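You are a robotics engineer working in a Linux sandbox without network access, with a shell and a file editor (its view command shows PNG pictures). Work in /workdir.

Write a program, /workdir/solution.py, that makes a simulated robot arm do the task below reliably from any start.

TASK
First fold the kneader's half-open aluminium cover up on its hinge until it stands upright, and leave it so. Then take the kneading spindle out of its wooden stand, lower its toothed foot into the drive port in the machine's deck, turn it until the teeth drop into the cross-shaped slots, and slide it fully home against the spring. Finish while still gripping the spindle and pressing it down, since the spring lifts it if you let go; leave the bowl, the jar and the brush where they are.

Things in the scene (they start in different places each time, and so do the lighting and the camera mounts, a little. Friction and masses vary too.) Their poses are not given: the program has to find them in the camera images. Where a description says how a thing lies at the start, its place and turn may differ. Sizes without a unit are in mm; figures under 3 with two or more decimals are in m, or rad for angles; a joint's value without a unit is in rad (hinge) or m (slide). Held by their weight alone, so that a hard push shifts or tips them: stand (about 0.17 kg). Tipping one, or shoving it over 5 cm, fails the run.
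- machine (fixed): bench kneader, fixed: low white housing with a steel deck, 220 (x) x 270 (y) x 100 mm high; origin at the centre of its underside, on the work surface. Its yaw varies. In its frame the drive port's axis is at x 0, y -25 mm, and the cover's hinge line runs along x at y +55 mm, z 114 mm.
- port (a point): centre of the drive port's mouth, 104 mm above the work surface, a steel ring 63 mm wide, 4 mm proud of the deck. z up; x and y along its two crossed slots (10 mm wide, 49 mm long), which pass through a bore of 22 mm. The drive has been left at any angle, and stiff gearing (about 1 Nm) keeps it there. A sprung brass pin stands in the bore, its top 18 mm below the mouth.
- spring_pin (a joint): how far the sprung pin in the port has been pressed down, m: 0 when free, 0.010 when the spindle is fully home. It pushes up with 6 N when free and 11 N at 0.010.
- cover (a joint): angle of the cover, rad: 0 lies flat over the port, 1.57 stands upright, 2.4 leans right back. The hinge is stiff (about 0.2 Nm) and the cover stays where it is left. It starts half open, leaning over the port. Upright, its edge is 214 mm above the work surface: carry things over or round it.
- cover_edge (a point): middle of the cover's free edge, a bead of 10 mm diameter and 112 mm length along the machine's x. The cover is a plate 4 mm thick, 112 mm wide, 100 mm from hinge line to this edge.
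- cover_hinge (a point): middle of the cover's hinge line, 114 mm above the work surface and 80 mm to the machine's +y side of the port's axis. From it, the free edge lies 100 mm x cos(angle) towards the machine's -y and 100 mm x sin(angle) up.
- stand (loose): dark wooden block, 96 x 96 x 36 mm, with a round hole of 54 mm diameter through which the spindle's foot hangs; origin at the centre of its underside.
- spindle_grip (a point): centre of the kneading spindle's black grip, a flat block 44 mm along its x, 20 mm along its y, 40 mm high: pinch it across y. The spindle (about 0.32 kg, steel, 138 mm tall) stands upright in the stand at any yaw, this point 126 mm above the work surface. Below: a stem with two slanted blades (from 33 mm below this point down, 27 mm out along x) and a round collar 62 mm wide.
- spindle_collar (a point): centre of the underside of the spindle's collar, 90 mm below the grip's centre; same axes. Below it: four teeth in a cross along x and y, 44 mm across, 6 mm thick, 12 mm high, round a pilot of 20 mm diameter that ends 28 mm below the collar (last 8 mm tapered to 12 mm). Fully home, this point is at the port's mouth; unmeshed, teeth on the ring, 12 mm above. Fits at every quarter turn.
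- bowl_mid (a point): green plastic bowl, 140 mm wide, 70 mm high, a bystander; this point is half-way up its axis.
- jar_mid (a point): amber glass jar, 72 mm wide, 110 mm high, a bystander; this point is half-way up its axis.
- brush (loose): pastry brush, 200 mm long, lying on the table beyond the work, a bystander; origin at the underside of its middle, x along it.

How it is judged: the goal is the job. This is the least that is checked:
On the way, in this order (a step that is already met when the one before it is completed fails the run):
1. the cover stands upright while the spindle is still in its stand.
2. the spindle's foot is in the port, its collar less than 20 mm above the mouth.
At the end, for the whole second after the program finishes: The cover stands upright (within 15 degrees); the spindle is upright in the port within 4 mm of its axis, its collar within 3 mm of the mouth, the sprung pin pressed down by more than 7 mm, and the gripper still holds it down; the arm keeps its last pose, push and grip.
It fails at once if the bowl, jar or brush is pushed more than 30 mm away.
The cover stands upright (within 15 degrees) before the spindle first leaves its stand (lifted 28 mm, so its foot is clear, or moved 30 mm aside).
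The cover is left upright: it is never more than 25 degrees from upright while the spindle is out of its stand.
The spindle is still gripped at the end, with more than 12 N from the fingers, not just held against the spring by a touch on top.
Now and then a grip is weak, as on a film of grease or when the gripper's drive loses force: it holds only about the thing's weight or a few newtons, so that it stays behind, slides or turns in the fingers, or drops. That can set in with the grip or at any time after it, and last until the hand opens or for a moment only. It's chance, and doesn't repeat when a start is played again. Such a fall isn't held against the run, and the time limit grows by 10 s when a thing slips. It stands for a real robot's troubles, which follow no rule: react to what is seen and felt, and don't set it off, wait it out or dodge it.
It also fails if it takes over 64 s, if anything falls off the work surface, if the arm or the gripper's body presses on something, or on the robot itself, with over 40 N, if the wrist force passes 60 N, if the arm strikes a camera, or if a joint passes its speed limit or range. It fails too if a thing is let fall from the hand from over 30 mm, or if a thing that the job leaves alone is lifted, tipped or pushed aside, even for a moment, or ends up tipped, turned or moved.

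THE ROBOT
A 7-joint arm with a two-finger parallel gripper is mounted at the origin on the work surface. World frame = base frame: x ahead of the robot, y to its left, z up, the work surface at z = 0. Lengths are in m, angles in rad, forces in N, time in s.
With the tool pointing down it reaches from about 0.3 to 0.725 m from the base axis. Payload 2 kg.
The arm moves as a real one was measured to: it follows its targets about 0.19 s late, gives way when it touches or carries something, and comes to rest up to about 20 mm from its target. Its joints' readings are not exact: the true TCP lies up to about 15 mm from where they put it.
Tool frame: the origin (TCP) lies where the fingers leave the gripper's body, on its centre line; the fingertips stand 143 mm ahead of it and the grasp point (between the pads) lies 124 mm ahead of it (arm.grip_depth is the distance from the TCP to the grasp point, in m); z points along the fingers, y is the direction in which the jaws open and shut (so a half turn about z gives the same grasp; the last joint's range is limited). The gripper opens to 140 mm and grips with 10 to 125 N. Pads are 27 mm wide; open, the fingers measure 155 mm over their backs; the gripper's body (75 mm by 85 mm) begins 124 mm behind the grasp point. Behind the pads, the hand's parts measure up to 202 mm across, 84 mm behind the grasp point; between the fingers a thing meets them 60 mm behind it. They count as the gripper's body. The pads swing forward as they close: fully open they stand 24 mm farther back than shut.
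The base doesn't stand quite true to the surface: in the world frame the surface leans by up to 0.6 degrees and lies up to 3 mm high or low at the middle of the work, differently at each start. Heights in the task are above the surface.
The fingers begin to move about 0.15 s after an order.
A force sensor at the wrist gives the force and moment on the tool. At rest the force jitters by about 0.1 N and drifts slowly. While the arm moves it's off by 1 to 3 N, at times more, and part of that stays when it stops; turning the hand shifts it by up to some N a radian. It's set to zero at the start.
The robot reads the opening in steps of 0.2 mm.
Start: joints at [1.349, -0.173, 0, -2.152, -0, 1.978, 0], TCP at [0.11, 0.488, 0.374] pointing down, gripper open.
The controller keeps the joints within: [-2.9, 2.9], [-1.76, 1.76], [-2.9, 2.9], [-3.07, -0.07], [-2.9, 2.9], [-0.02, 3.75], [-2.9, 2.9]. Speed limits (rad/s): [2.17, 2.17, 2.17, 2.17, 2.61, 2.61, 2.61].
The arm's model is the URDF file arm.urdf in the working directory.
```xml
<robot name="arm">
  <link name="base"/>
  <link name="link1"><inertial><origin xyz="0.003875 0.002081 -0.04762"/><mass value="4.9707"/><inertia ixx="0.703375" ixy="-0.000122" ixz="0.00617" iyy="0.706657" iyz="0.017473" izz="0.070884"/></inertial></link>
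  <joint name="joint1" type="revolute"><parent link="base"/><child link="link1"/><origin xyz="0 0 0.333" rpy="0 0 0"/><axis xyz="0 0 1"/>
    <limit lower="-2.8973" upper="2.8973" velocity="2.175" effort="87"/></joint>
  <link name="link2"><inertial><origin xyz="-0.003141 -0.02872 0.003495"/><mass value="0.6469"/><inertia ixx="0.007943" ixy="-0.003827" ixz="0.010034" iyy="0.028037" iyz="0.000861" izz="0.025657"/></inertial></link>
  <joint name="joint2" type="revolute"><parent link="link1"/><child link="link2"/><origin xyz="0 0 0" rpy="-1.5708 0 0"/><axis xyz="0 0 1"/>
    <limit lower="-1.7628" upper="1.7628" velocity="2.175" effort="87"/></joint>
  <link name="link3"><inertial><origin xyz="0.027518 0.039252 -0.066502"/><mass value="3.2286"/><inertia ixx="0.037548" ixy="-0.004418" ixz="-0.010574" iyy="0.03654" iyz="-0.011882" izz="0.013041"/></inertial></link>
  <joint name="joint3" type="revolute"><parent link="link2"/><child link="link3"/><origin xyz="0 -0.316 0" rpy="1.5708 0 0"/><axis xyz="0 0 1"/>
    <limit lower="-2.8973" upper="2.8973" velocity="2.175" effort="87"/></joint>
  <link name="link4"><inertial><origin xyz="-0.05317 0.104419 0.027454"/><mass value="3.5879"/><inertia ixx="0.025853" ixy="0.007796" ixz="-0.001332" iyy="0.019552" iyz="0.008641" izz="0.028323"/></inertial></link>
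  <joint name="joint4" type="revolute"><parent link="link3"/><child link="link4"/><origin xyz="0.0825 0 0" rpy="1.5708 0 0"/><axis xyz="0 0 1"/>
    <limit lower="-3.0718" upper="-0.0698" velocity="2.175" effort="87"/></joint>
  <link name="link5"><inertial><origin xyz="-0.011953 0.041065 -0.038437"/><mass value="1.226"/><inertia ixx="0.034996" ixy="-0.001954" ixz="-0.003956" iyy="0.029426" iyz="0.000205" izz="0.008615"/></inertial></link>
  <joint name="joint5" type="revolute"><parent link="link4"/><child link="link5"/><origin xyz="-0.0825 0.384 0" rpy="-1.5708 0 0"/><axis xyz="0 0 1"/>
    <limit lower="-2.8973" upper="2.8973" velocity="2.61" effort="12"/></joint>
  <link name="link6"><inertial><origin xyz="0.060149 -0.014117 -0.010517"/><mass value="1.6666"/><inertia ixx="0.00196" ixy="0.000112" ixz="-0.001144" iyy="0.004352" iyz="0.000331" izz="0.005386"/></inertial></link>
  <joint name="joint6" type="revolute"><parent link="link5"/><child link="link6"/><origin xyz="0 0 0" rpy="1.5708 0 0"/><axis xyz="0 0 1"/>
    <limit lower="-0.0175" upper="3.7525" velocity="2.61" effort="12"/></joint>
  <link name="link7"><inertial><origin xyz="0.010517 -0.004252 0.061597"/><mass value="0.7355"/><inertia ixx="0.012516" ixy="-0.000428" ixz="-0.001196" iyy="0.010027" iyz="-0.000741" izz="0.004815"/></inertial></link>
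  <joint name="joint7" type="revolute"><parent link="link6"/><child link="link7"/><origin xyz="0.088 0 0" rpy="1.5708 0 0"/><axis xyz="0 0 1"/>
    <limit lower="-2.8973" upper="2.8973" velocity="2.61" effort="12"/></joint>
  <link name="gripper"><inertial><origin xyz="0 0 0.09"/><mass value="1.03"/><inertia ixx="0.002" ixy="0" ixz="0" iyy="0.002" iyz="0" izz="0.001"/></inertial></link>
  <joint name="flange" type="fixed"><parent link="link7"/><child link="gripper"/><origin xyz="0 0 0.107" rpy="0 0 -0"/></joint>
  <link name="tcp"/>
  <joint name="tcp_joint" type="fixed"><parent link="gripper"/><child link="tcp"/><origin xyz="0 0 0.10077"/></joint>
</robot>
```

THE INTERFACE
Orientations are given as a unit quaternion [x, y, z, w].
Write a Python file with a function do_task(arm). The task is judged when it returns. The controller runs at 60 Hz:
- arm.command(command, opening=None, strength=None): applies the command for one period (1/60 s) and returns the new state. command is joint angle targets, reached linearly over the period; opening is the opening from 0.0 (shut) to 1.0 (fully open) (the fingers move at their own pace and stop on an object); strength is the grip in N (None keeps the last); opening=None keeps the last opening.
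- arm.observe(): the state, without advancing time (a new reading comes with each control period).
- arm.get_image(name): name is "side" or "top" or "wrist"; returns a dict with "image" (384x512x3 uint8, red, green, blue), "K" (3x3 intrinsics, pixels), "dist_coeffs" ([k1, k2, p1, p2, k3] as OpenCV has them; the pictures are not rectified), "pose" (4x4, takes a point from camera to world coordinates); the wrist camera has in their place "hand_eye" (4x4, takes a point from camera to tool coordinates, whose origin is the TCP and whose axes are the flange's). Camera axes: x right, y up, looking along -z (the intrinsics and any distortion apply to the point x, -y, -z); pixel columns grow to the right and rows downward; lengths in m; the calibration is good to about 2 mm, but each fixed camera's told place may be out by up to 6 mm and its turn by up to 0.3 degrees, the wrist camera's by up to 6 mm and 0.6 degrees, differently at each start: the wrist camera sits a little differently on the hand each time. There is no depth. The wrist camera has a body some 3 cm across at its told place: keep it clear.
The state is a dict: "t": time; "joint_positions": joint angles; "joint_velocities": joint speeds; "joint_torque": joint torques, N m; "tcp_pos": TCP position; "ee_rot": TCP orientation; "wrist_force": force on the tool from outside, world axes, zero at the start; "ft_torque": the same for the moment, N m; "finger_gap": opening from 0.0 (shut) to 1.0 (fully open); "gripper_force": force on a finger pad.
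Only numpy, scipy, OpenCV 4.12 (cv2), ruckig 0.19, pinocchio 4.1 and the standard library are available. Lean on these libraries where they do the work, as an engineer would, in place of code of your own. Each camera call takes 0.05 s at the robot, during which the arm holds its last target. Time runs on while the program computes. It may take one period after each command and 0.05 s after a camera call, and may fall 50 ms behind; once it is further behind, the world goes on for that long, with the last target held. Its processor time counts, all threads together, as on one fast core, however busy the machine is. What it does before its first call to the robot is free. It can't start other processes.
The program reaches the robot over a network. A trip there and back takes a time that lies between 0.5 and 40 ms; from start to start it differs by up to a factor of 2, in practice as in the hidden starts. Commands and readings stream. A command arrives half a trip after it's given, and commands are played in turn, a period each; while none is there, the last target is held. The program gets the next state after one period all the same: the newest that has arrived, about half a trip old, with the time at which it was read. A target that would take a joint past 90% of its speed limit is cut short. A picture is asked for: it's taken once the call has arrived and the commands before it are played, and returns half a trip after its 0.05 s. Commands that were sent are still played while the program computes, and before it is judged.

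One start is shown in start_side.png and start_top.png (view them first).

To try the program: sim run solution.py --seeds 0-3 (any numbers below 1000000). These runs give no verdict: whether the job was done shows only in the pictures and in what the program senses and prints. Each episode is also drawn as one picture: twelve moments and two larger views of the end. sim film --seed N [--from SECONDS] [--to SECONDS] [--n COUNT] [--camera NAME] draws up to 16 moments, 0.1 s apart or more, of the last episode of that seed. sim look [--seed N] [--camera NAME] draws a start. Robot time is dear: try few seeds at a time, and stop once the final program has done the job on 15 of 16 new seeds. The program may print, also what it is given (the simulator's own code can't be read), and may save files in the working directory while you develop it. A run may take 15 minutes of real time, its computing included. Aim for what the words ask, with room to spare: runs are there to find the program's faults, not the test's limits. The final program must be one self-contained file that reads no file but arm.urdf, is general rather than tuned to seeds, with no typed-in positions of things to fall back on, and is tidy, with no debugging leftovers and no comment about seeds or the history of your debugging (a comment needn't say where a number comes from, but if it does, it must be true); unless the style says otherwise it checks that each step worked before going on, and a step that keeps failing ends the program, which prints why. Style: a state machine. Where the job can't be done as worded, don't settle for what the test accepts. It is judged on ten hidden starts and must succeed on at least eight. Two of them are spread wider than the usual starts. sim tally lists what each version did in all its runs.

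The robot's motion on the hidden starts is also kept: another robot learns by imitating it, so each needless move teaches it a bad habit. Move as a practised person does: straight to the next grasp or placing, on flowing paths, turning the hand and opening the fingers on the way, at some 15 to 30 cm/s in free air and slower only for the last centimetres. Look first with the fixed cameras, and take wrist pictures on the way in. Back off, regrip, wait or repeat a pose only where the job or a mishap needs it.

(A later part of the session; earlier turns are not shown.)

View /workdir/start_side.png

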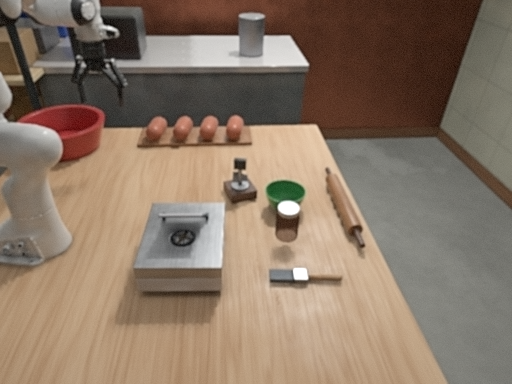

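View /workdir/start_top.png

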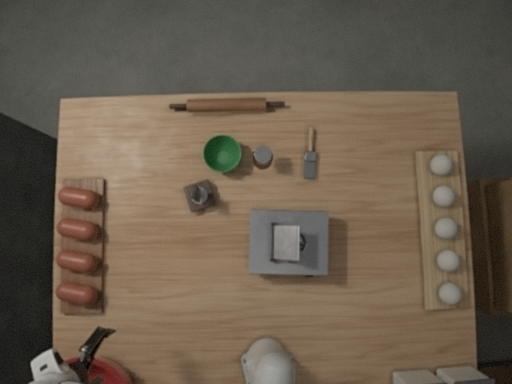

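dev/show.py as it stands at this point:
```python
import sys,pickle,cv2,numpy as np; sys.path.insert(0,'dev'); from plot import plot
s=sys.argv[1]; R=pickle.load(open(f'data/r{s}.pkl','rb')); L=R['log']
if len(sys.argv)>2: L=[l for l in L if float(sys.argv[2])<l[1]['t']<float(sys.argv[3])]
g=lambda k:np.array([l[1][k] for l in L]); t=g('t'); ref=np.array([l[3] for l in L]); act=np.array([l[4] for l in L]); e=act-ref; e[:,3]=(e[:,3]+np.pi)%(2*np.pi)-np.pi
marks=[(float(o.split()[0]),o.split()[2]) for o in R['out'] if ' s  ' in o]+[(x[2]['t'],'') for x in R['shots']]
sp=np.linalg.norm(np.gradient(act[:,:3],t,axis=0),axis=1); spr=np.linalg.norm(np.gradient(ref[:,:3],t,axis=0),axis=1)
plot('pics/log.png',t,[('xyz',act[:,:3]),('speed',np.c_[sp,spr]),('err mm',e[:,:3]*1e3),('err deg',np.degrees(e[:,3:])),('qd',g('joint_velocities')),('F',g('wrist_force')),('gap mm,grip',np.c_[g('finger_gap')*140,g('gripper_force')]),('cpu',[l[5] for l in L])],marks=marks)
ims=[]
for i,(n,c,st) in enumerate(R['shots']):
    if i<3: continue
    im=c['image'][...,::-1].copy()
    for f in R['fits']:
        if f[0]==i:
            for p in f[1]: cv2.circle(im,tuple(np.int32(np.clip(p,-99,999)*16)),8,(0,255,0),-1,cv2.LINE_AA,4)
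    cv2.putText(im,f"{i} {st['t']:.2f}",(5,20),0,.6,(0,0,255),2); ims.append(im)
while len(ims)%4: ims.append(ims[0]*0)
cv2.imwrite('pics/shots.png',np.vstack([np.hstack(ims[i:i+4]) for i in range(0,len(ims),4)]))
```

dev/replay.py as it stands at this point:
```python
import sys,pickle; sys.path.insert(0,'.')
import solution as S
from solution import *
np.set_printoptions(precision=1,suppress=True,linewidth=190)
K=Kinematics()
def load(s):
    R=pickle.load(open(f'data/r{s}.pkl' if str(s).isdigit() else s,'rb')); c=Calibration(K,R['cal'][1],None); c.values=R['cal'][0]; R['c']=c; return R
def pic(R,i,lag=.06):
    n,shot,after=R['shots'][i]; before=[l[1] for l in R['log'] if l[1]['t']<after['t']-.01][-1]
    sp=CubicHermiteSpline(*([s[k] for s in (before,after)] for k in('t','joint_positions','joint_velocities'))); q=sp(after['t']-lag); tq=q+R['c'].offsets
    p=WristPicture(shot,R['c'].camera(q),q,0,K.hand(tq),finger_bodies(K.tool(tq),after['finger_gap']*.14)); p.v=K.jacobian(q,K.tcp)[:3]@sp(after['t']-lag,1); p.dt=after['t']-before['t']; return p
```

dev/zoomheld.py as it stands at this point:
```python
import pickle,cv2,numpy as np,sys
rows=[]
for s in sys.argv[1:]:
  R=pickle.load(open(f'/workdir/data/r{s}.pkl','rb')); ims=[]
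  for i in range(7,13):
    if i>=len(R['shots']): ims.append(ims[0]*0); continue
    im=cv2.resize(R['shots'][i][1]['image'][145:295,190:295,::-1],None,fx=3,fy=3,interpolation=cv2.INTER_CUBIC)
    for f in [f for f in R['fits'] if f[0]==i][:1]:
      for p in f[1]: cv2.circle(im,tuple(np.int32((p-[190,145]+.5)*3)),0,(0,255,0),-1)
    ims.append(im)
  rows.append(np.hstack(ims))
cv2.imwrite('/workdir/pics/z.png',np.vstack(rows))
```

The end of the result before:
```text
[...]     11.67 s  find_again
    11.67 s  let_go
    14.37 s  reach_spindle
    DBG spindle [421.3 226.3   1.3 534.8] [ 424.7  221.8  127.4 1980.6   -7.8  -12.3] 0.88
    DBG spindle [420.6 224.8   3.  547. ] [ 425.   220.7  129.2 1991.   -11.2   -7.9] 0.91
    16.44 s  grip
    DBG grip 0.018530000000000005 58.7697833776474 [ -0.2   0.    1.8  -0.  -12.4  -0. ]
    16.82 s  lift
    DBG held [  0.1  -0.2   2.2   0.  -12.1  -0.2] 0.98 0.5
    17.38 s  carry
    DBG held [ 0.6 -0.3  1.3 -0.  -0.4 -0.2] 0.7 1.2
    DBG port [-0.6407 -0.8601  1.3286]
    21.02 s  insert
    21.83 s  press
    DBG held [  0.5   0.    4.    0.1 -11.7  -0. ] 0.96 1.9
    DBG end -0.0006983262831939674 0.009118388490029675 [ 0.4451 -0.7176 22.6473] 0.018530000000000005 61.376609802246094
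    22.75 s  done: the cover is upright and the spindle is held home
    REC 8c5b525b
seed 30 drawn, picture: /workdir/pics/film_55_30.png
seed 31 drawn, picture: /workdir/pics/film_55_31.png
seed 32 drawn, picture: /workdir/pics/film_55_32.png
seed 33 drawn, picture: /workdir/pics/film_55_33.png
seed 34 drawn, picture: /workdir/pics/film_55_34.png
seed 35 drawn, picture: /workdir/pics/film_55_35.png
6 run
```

```bash
cd /workdir && cat dev/events.py; for s in 30 33 34; do python dev/show.py $s 7 30; cp pics/log.png pics/log$s.png; cp pics/shots.png pics/shots$s.png; done
```

View /workdir/pics/log30.png

View /workdir/pics/shots30.png

```text
import pickle,numpy as np,sys
np.set_printoptions(precision=1,suppress=True,linewidth=220)
for s in sys.argv[1:]:
    R=pickle.load(open(f'data/r{s}.pkl','rb')); L=R['log']; g=lambda k:np.array([l[1][k] for l in L]); t=g('t'); f=g('gripper_force'); gap=g('finger_gap')*140; F=g('wrist_force')[:,2]
    on=np.array([l[2]==0 for l in L])&(np.maximum.accumulate(f)>45)
    odd=on&(f<54)&(gap<21); odd[1:]&=on[:-1]
    idx=np.flatnonzero(odd)
    if len(idx)>3:
        a,b=idx[0]-3,min(idx[-1]+5,idx[0]+45); print(s,'gripped',t[np.argmax(f>45)],'from',t[idx[0]],'to',t[idx[-1]]); print(f[a:b]);print(gap[a:b]);print(F[a:b])
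```

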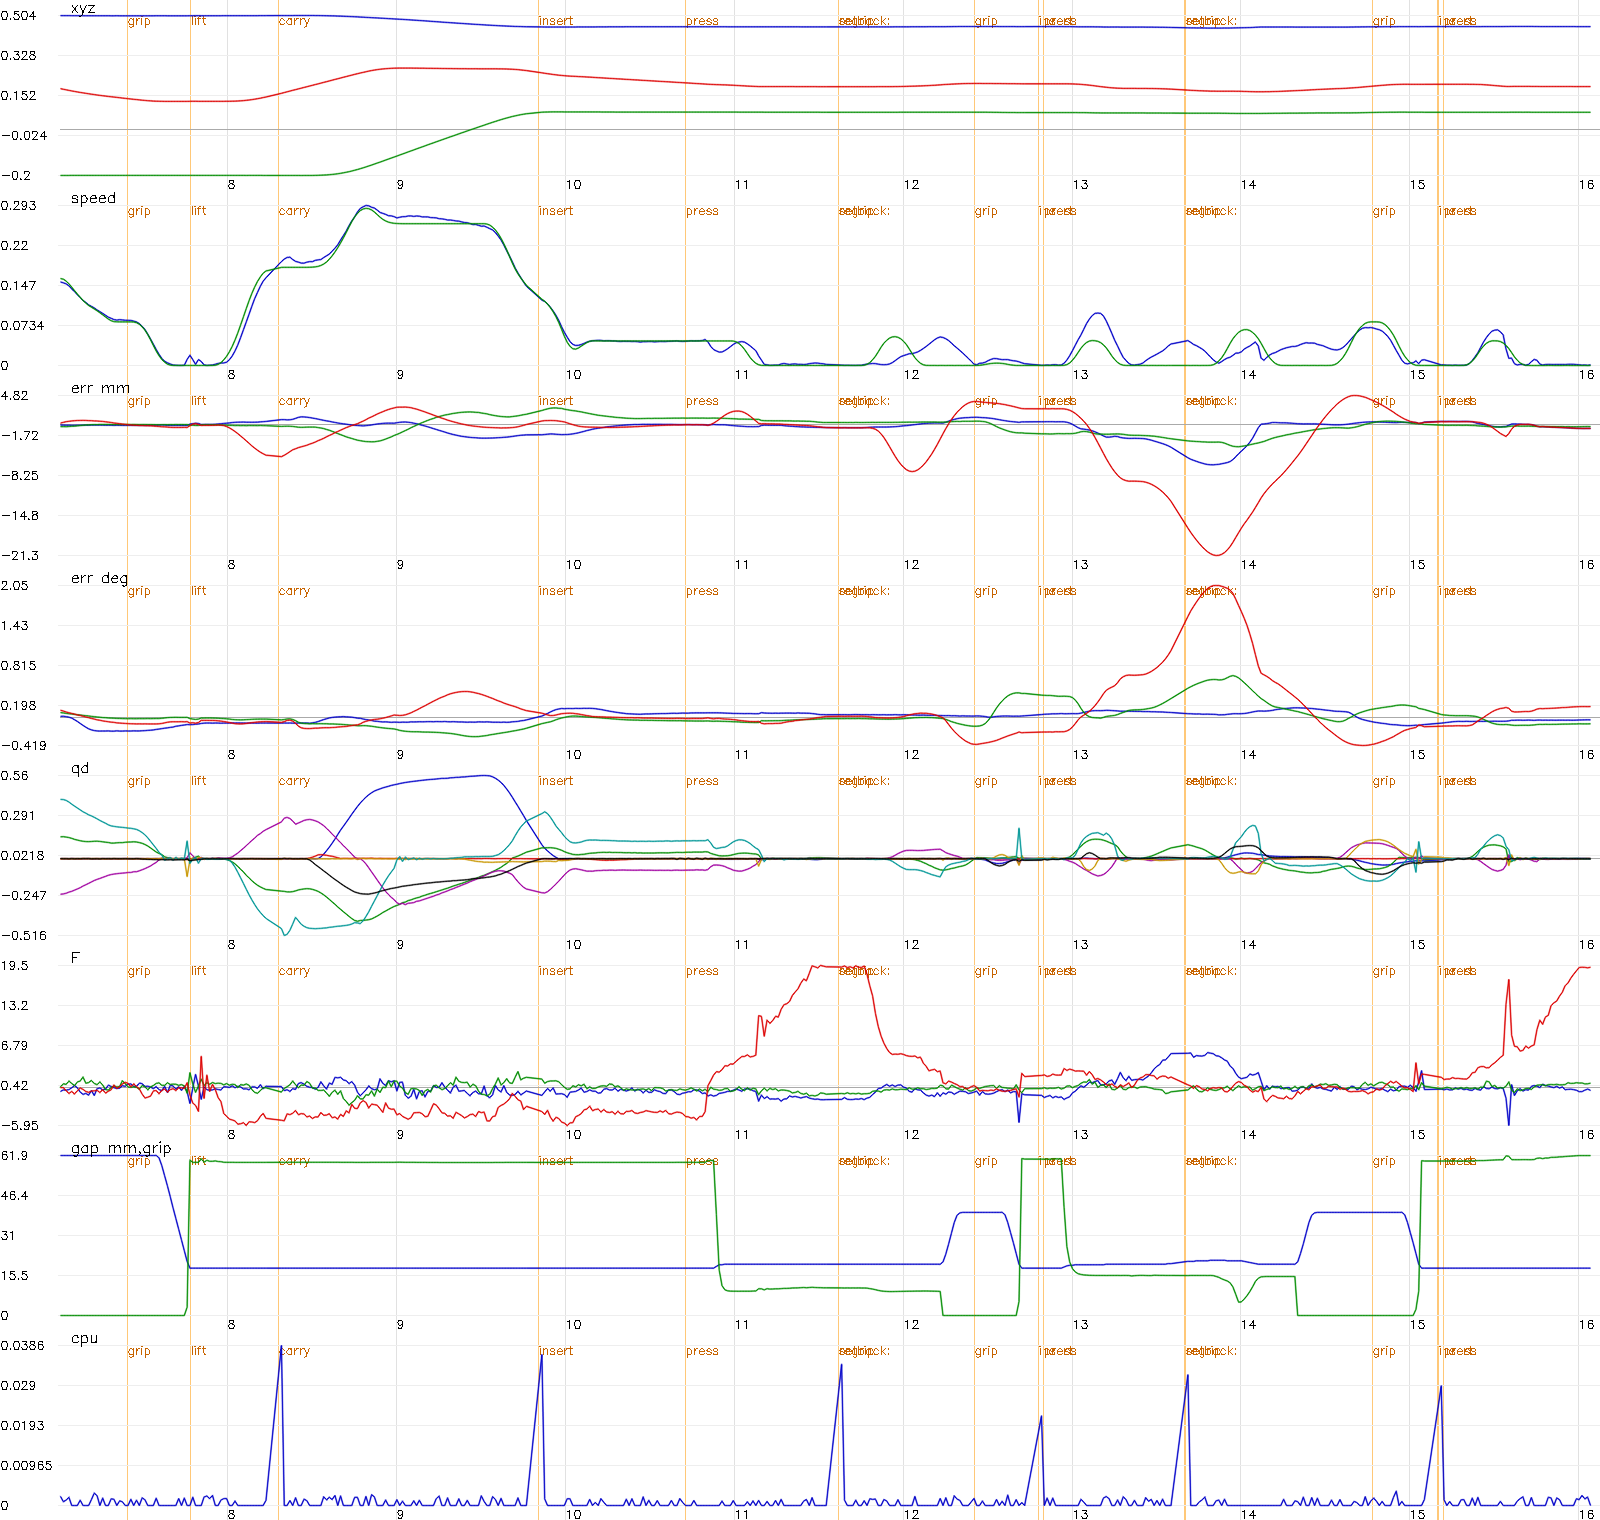

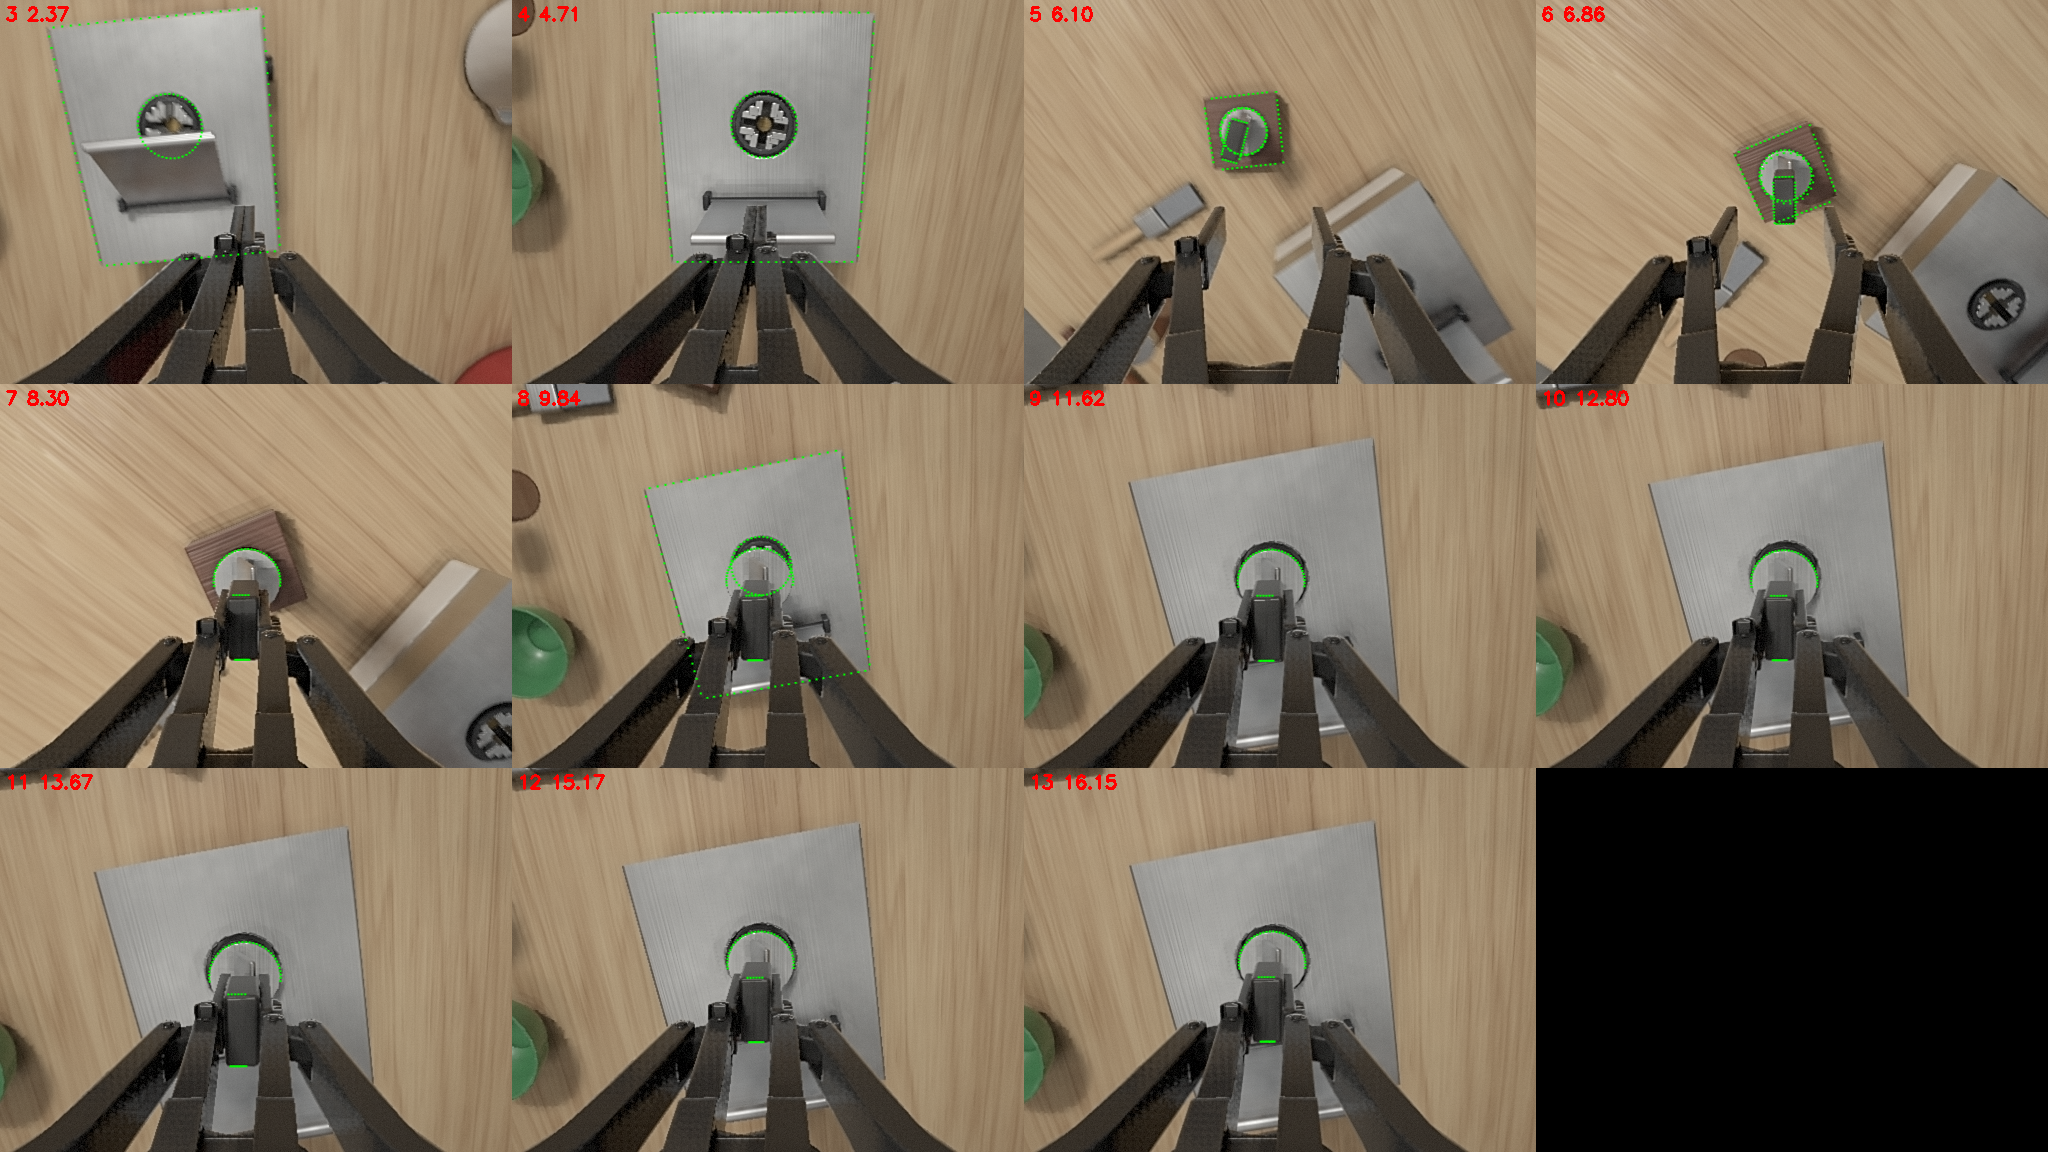

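```bash
cd /workdir && python dev/events.py 4 8 33 34 31 35
```

View /workdir/pics/log33.png

View /workdir/pics/film_55_34.png

```text
4 gripped 7.4333 from 12.8 to 15.1833
[ 0.   0.   0.3 43.6 79.4 79.3 79.3 79.3 79.3 79.4 79.4 79.4 79.4 79.4 79.4 79.4 72.3 59.2 53.2 50.5 49.2 48.6 48.2 48.  47.9 47.8 47.8 47.8 47.8 47.8 47.8 47.8 47.8 47.8 47.8 47.8 85.8 85.7 85.6 85.7 85.7 85.7 85.7
 85.7 85.7 85.7 85.5 85.4]
[30.1 25.9 21.8 18.5 17.4 17.4 17.4 17.4 17.4 17.4 17.4 17.4 17.4 17.4 17.4 17.4 17.7 18.1 18.3 18.3 18.3 18.3 18.3 18.3 18.3 18.3 18.3 18.3 18.5 18.5 18.5 18.5 18.5 18.5 18.5 18.5 17.2 17.2 17.2 17.2 17.2 17.2 17.2
 17.2 17.2 17.2 17.2 17.2]
[0.1 0.2 1.  2.2 2.4 1.9 2.  2.  2.1 1.7 2.1 2.3 2.3 1.9 1.7 1.9 2.3 2.2 1.8 1.9 2.2 2.2 2.2 2.2 2.6 3.1 3.8 3.8 4.2 4.7 4.6 5.  4.8 5.  5.  5.1 9.1 7.9 8.4 8.6 8.2 8.6 8.6 8.5 8.4 7.8 5.5 4.5]
8 gripped 8.1 from 10.0083 to 10.0917
[78.  78.  78.  48.6 37.6 32.8 30.5 29.1 27.6 85.1 84.1 84.1 84.1]
[17.9 17.9 17.9 18.7 19.  19.2 19.2 19.2 19.2 17.2 17.2 17.2 17.2]
[-3.2 -3.4 -3.9 -3.2 -3.2 -3.7 -3.3 -2.5 -2.5 -6.  -2.9 -2.5 -3.4]
33 gripped 8.525 from 9.775 to 9.825
[ 58.4  58.4  58.4  53.1  36.7  30.   26.7 110.6 126.4 126.3 126.3]
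[18.5 18.5 18.5 18.7 19.  19.2 19.2 16.6 16.3 16.3 16.3]
[-3.2 -3.  -3.5 -3.5 -2.1 -1.6 -2.  -3.6 -2.9 -2.5 -3. ]
35 gripped 10.55 from 11.6167 to 16.8083
[0. 0. 0. 0. 0. 0. 0. 0. 0. 0. 0. 0. 0. 0. 0. 0. 0. 0. 0. 0. 0. 0. 0. 0. 0. 0. 0. 0. 0. 0. 0. 0. 0. 0. 0. 0. 0. 0. 0. 0. 0. 0. 0. 0. 0. 0. 0. 0.]
[26.6 26.6 24.2 20.7 16.6 12.6  8.5  4.1  1.3  0.4  0.2  0.   0.   0.   0.   0.   0.   0.   2.4  5.9 10.  14.  18.1 22.5 26.6 30.7 34.9 39.  43.2 47.3 51.4 55.6 59.7 61.3 61.7 61.9 61.9 61.9 61.9 61.9 61.9 61.9 61.9
 61.9 61.9 61.9 61.9 61.9]
[ 0.8  0.   0.4  1.3  1.6  1.3  2.   2.6  2.5  1.6  1.2  0.5  0.5 -0.3  0.8  1.1  0.8 -0.2 -0.1 -0.9 -0.7 -2.3 -0.8 -1.  -1.7 -1.7 -1.3 -1.1 -1.2 -1.4 -1.3 -0.7 -0.8 -0.3 -0.5 -0.7 -1.2 -1.1 -0.2 -0.1 -0.3  0.1 -0.1
 -0.1 -0.1 -0.  -0.2 -0.1]
```

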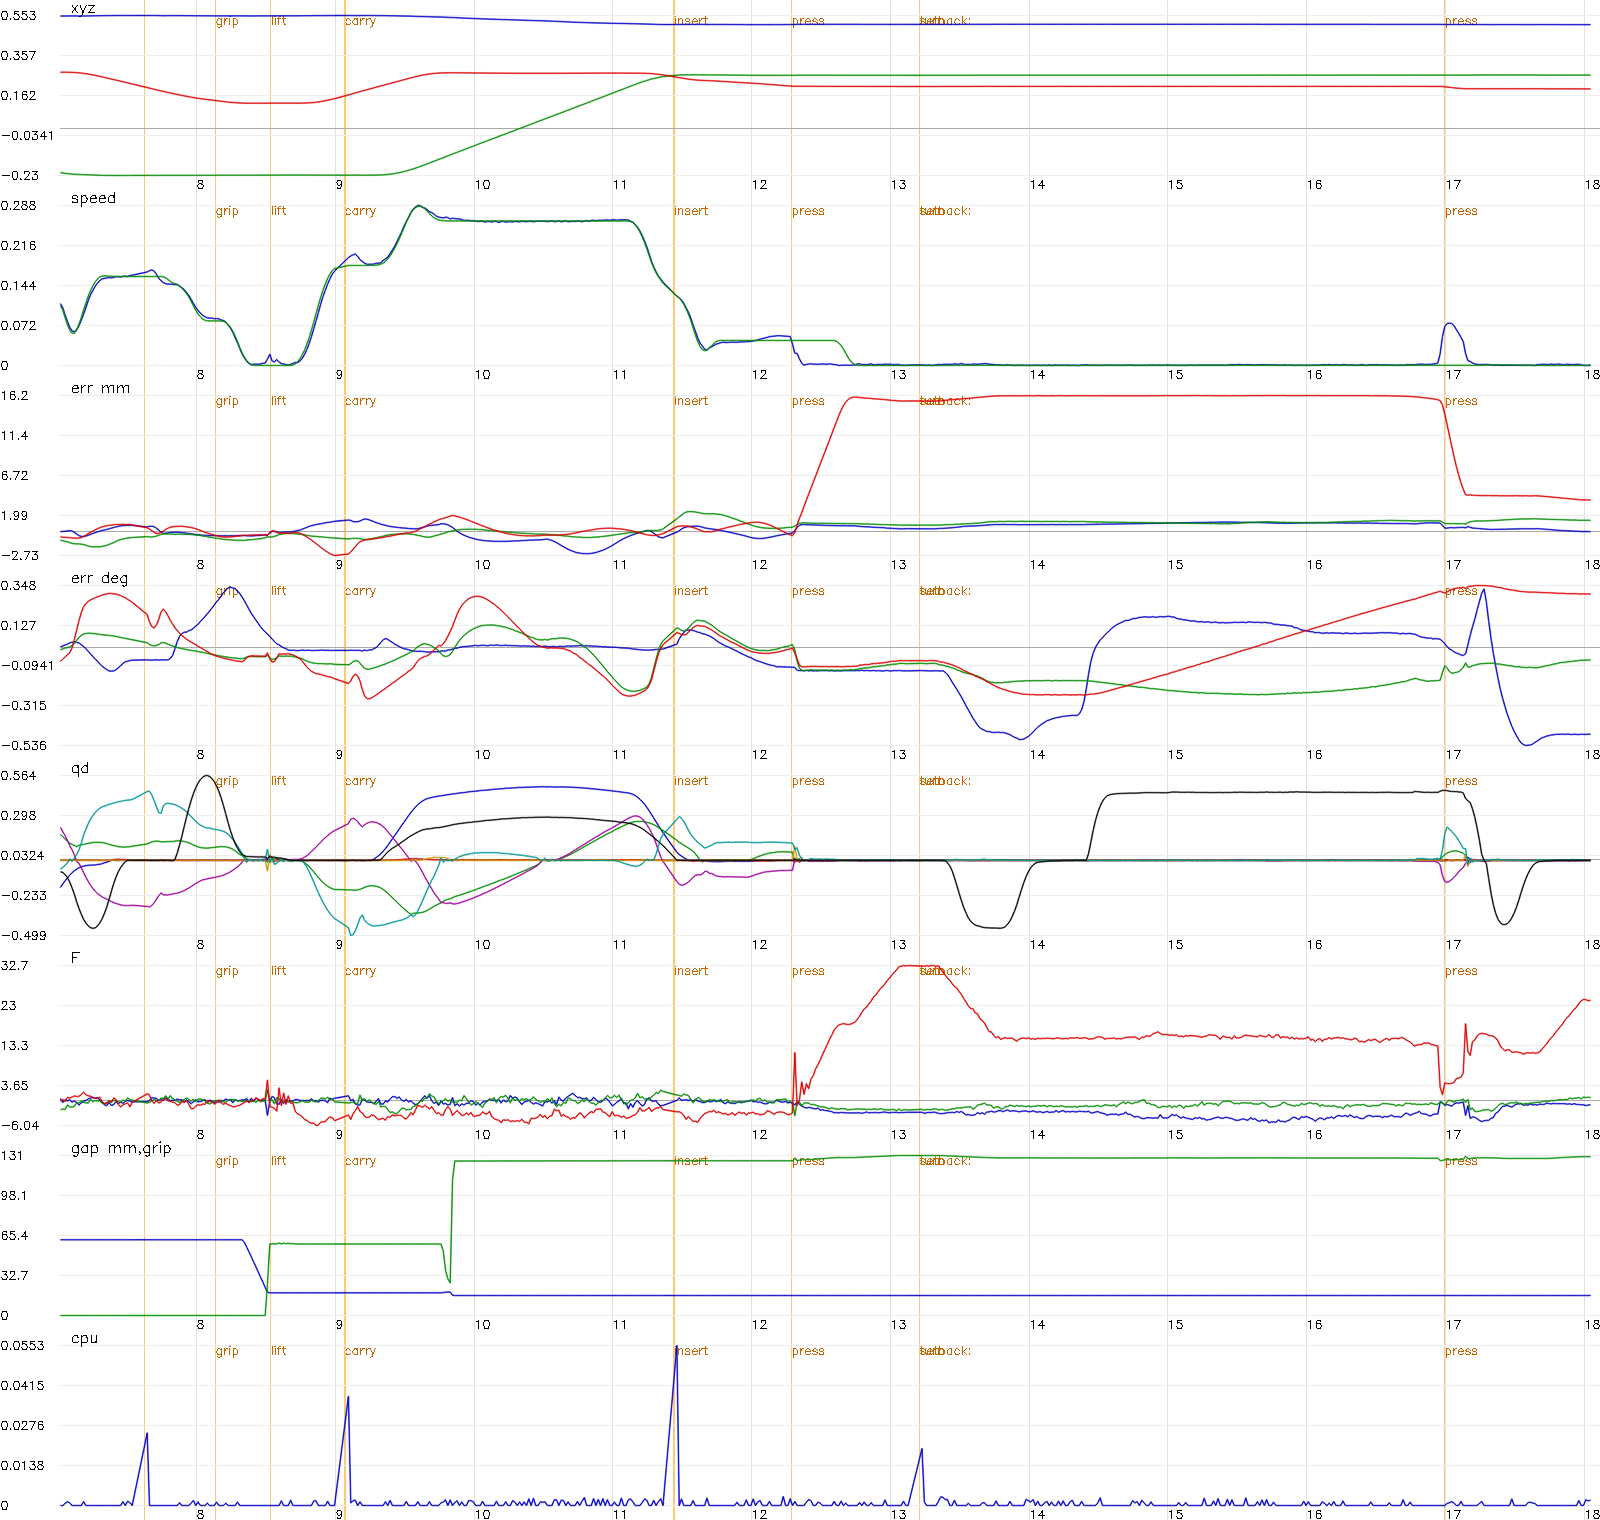

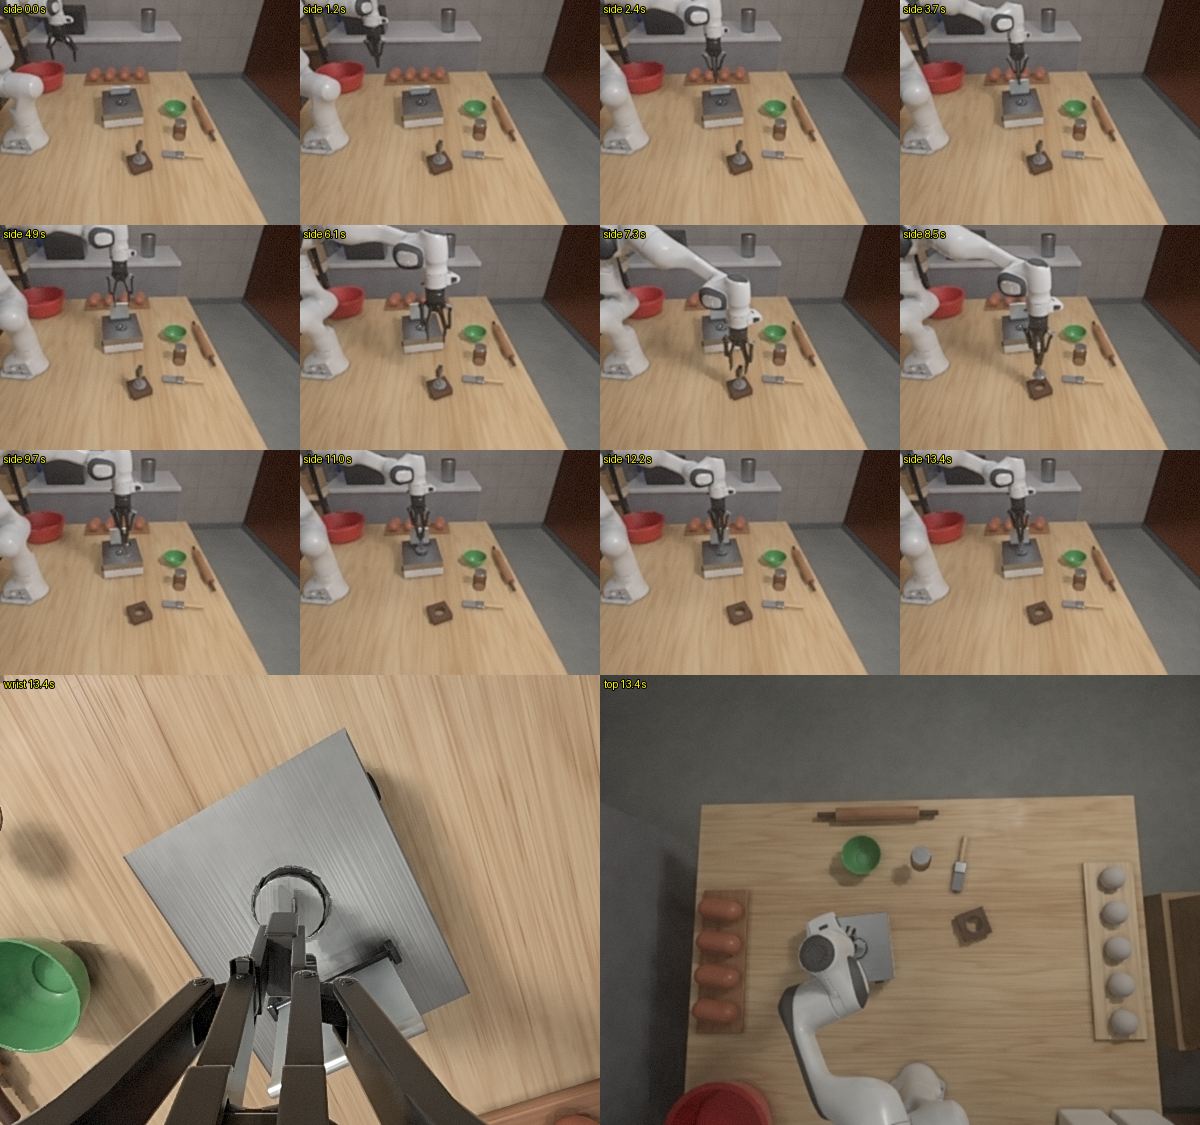

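View /workdir/pics/log34.png

```bash
cd /workdir && cat > dev/t8.py <<'P'
import sys; sys.path.insert(0,'dev')
from replay import *
ims=[]
for s,i in [(34,9),(31,9),(31,10),(33,9),(33,10),(30,13),(30,11),(35,-1)]:
    R=load(s); i%=len(R['shots']); p=pic(R,i,.054)
    im=cv2.resize(p.rgb[...,::-1][130:290,170:330],None,fx=3,fy=3,interpolation=cv2.INTER_CUBIC)
    for f in R['fits']:
        if f[0]==i:
            for a in f[1]: cv2.circle(im,tuple(np.int32((a-[170,130]+.5)*3)),1,(0,255,0),-1)
    cv2.putText(im,f'{s} {i}',(5,20),0,.7,(0,0,255),2); ims.append(im)
cv2.imwrite('pics/z.png',np.vstack([np.hstack(ims[:4]),np.hstack(ims[4:])]))
P
python dev/t8.py
```

View /workdir/pics/z.png

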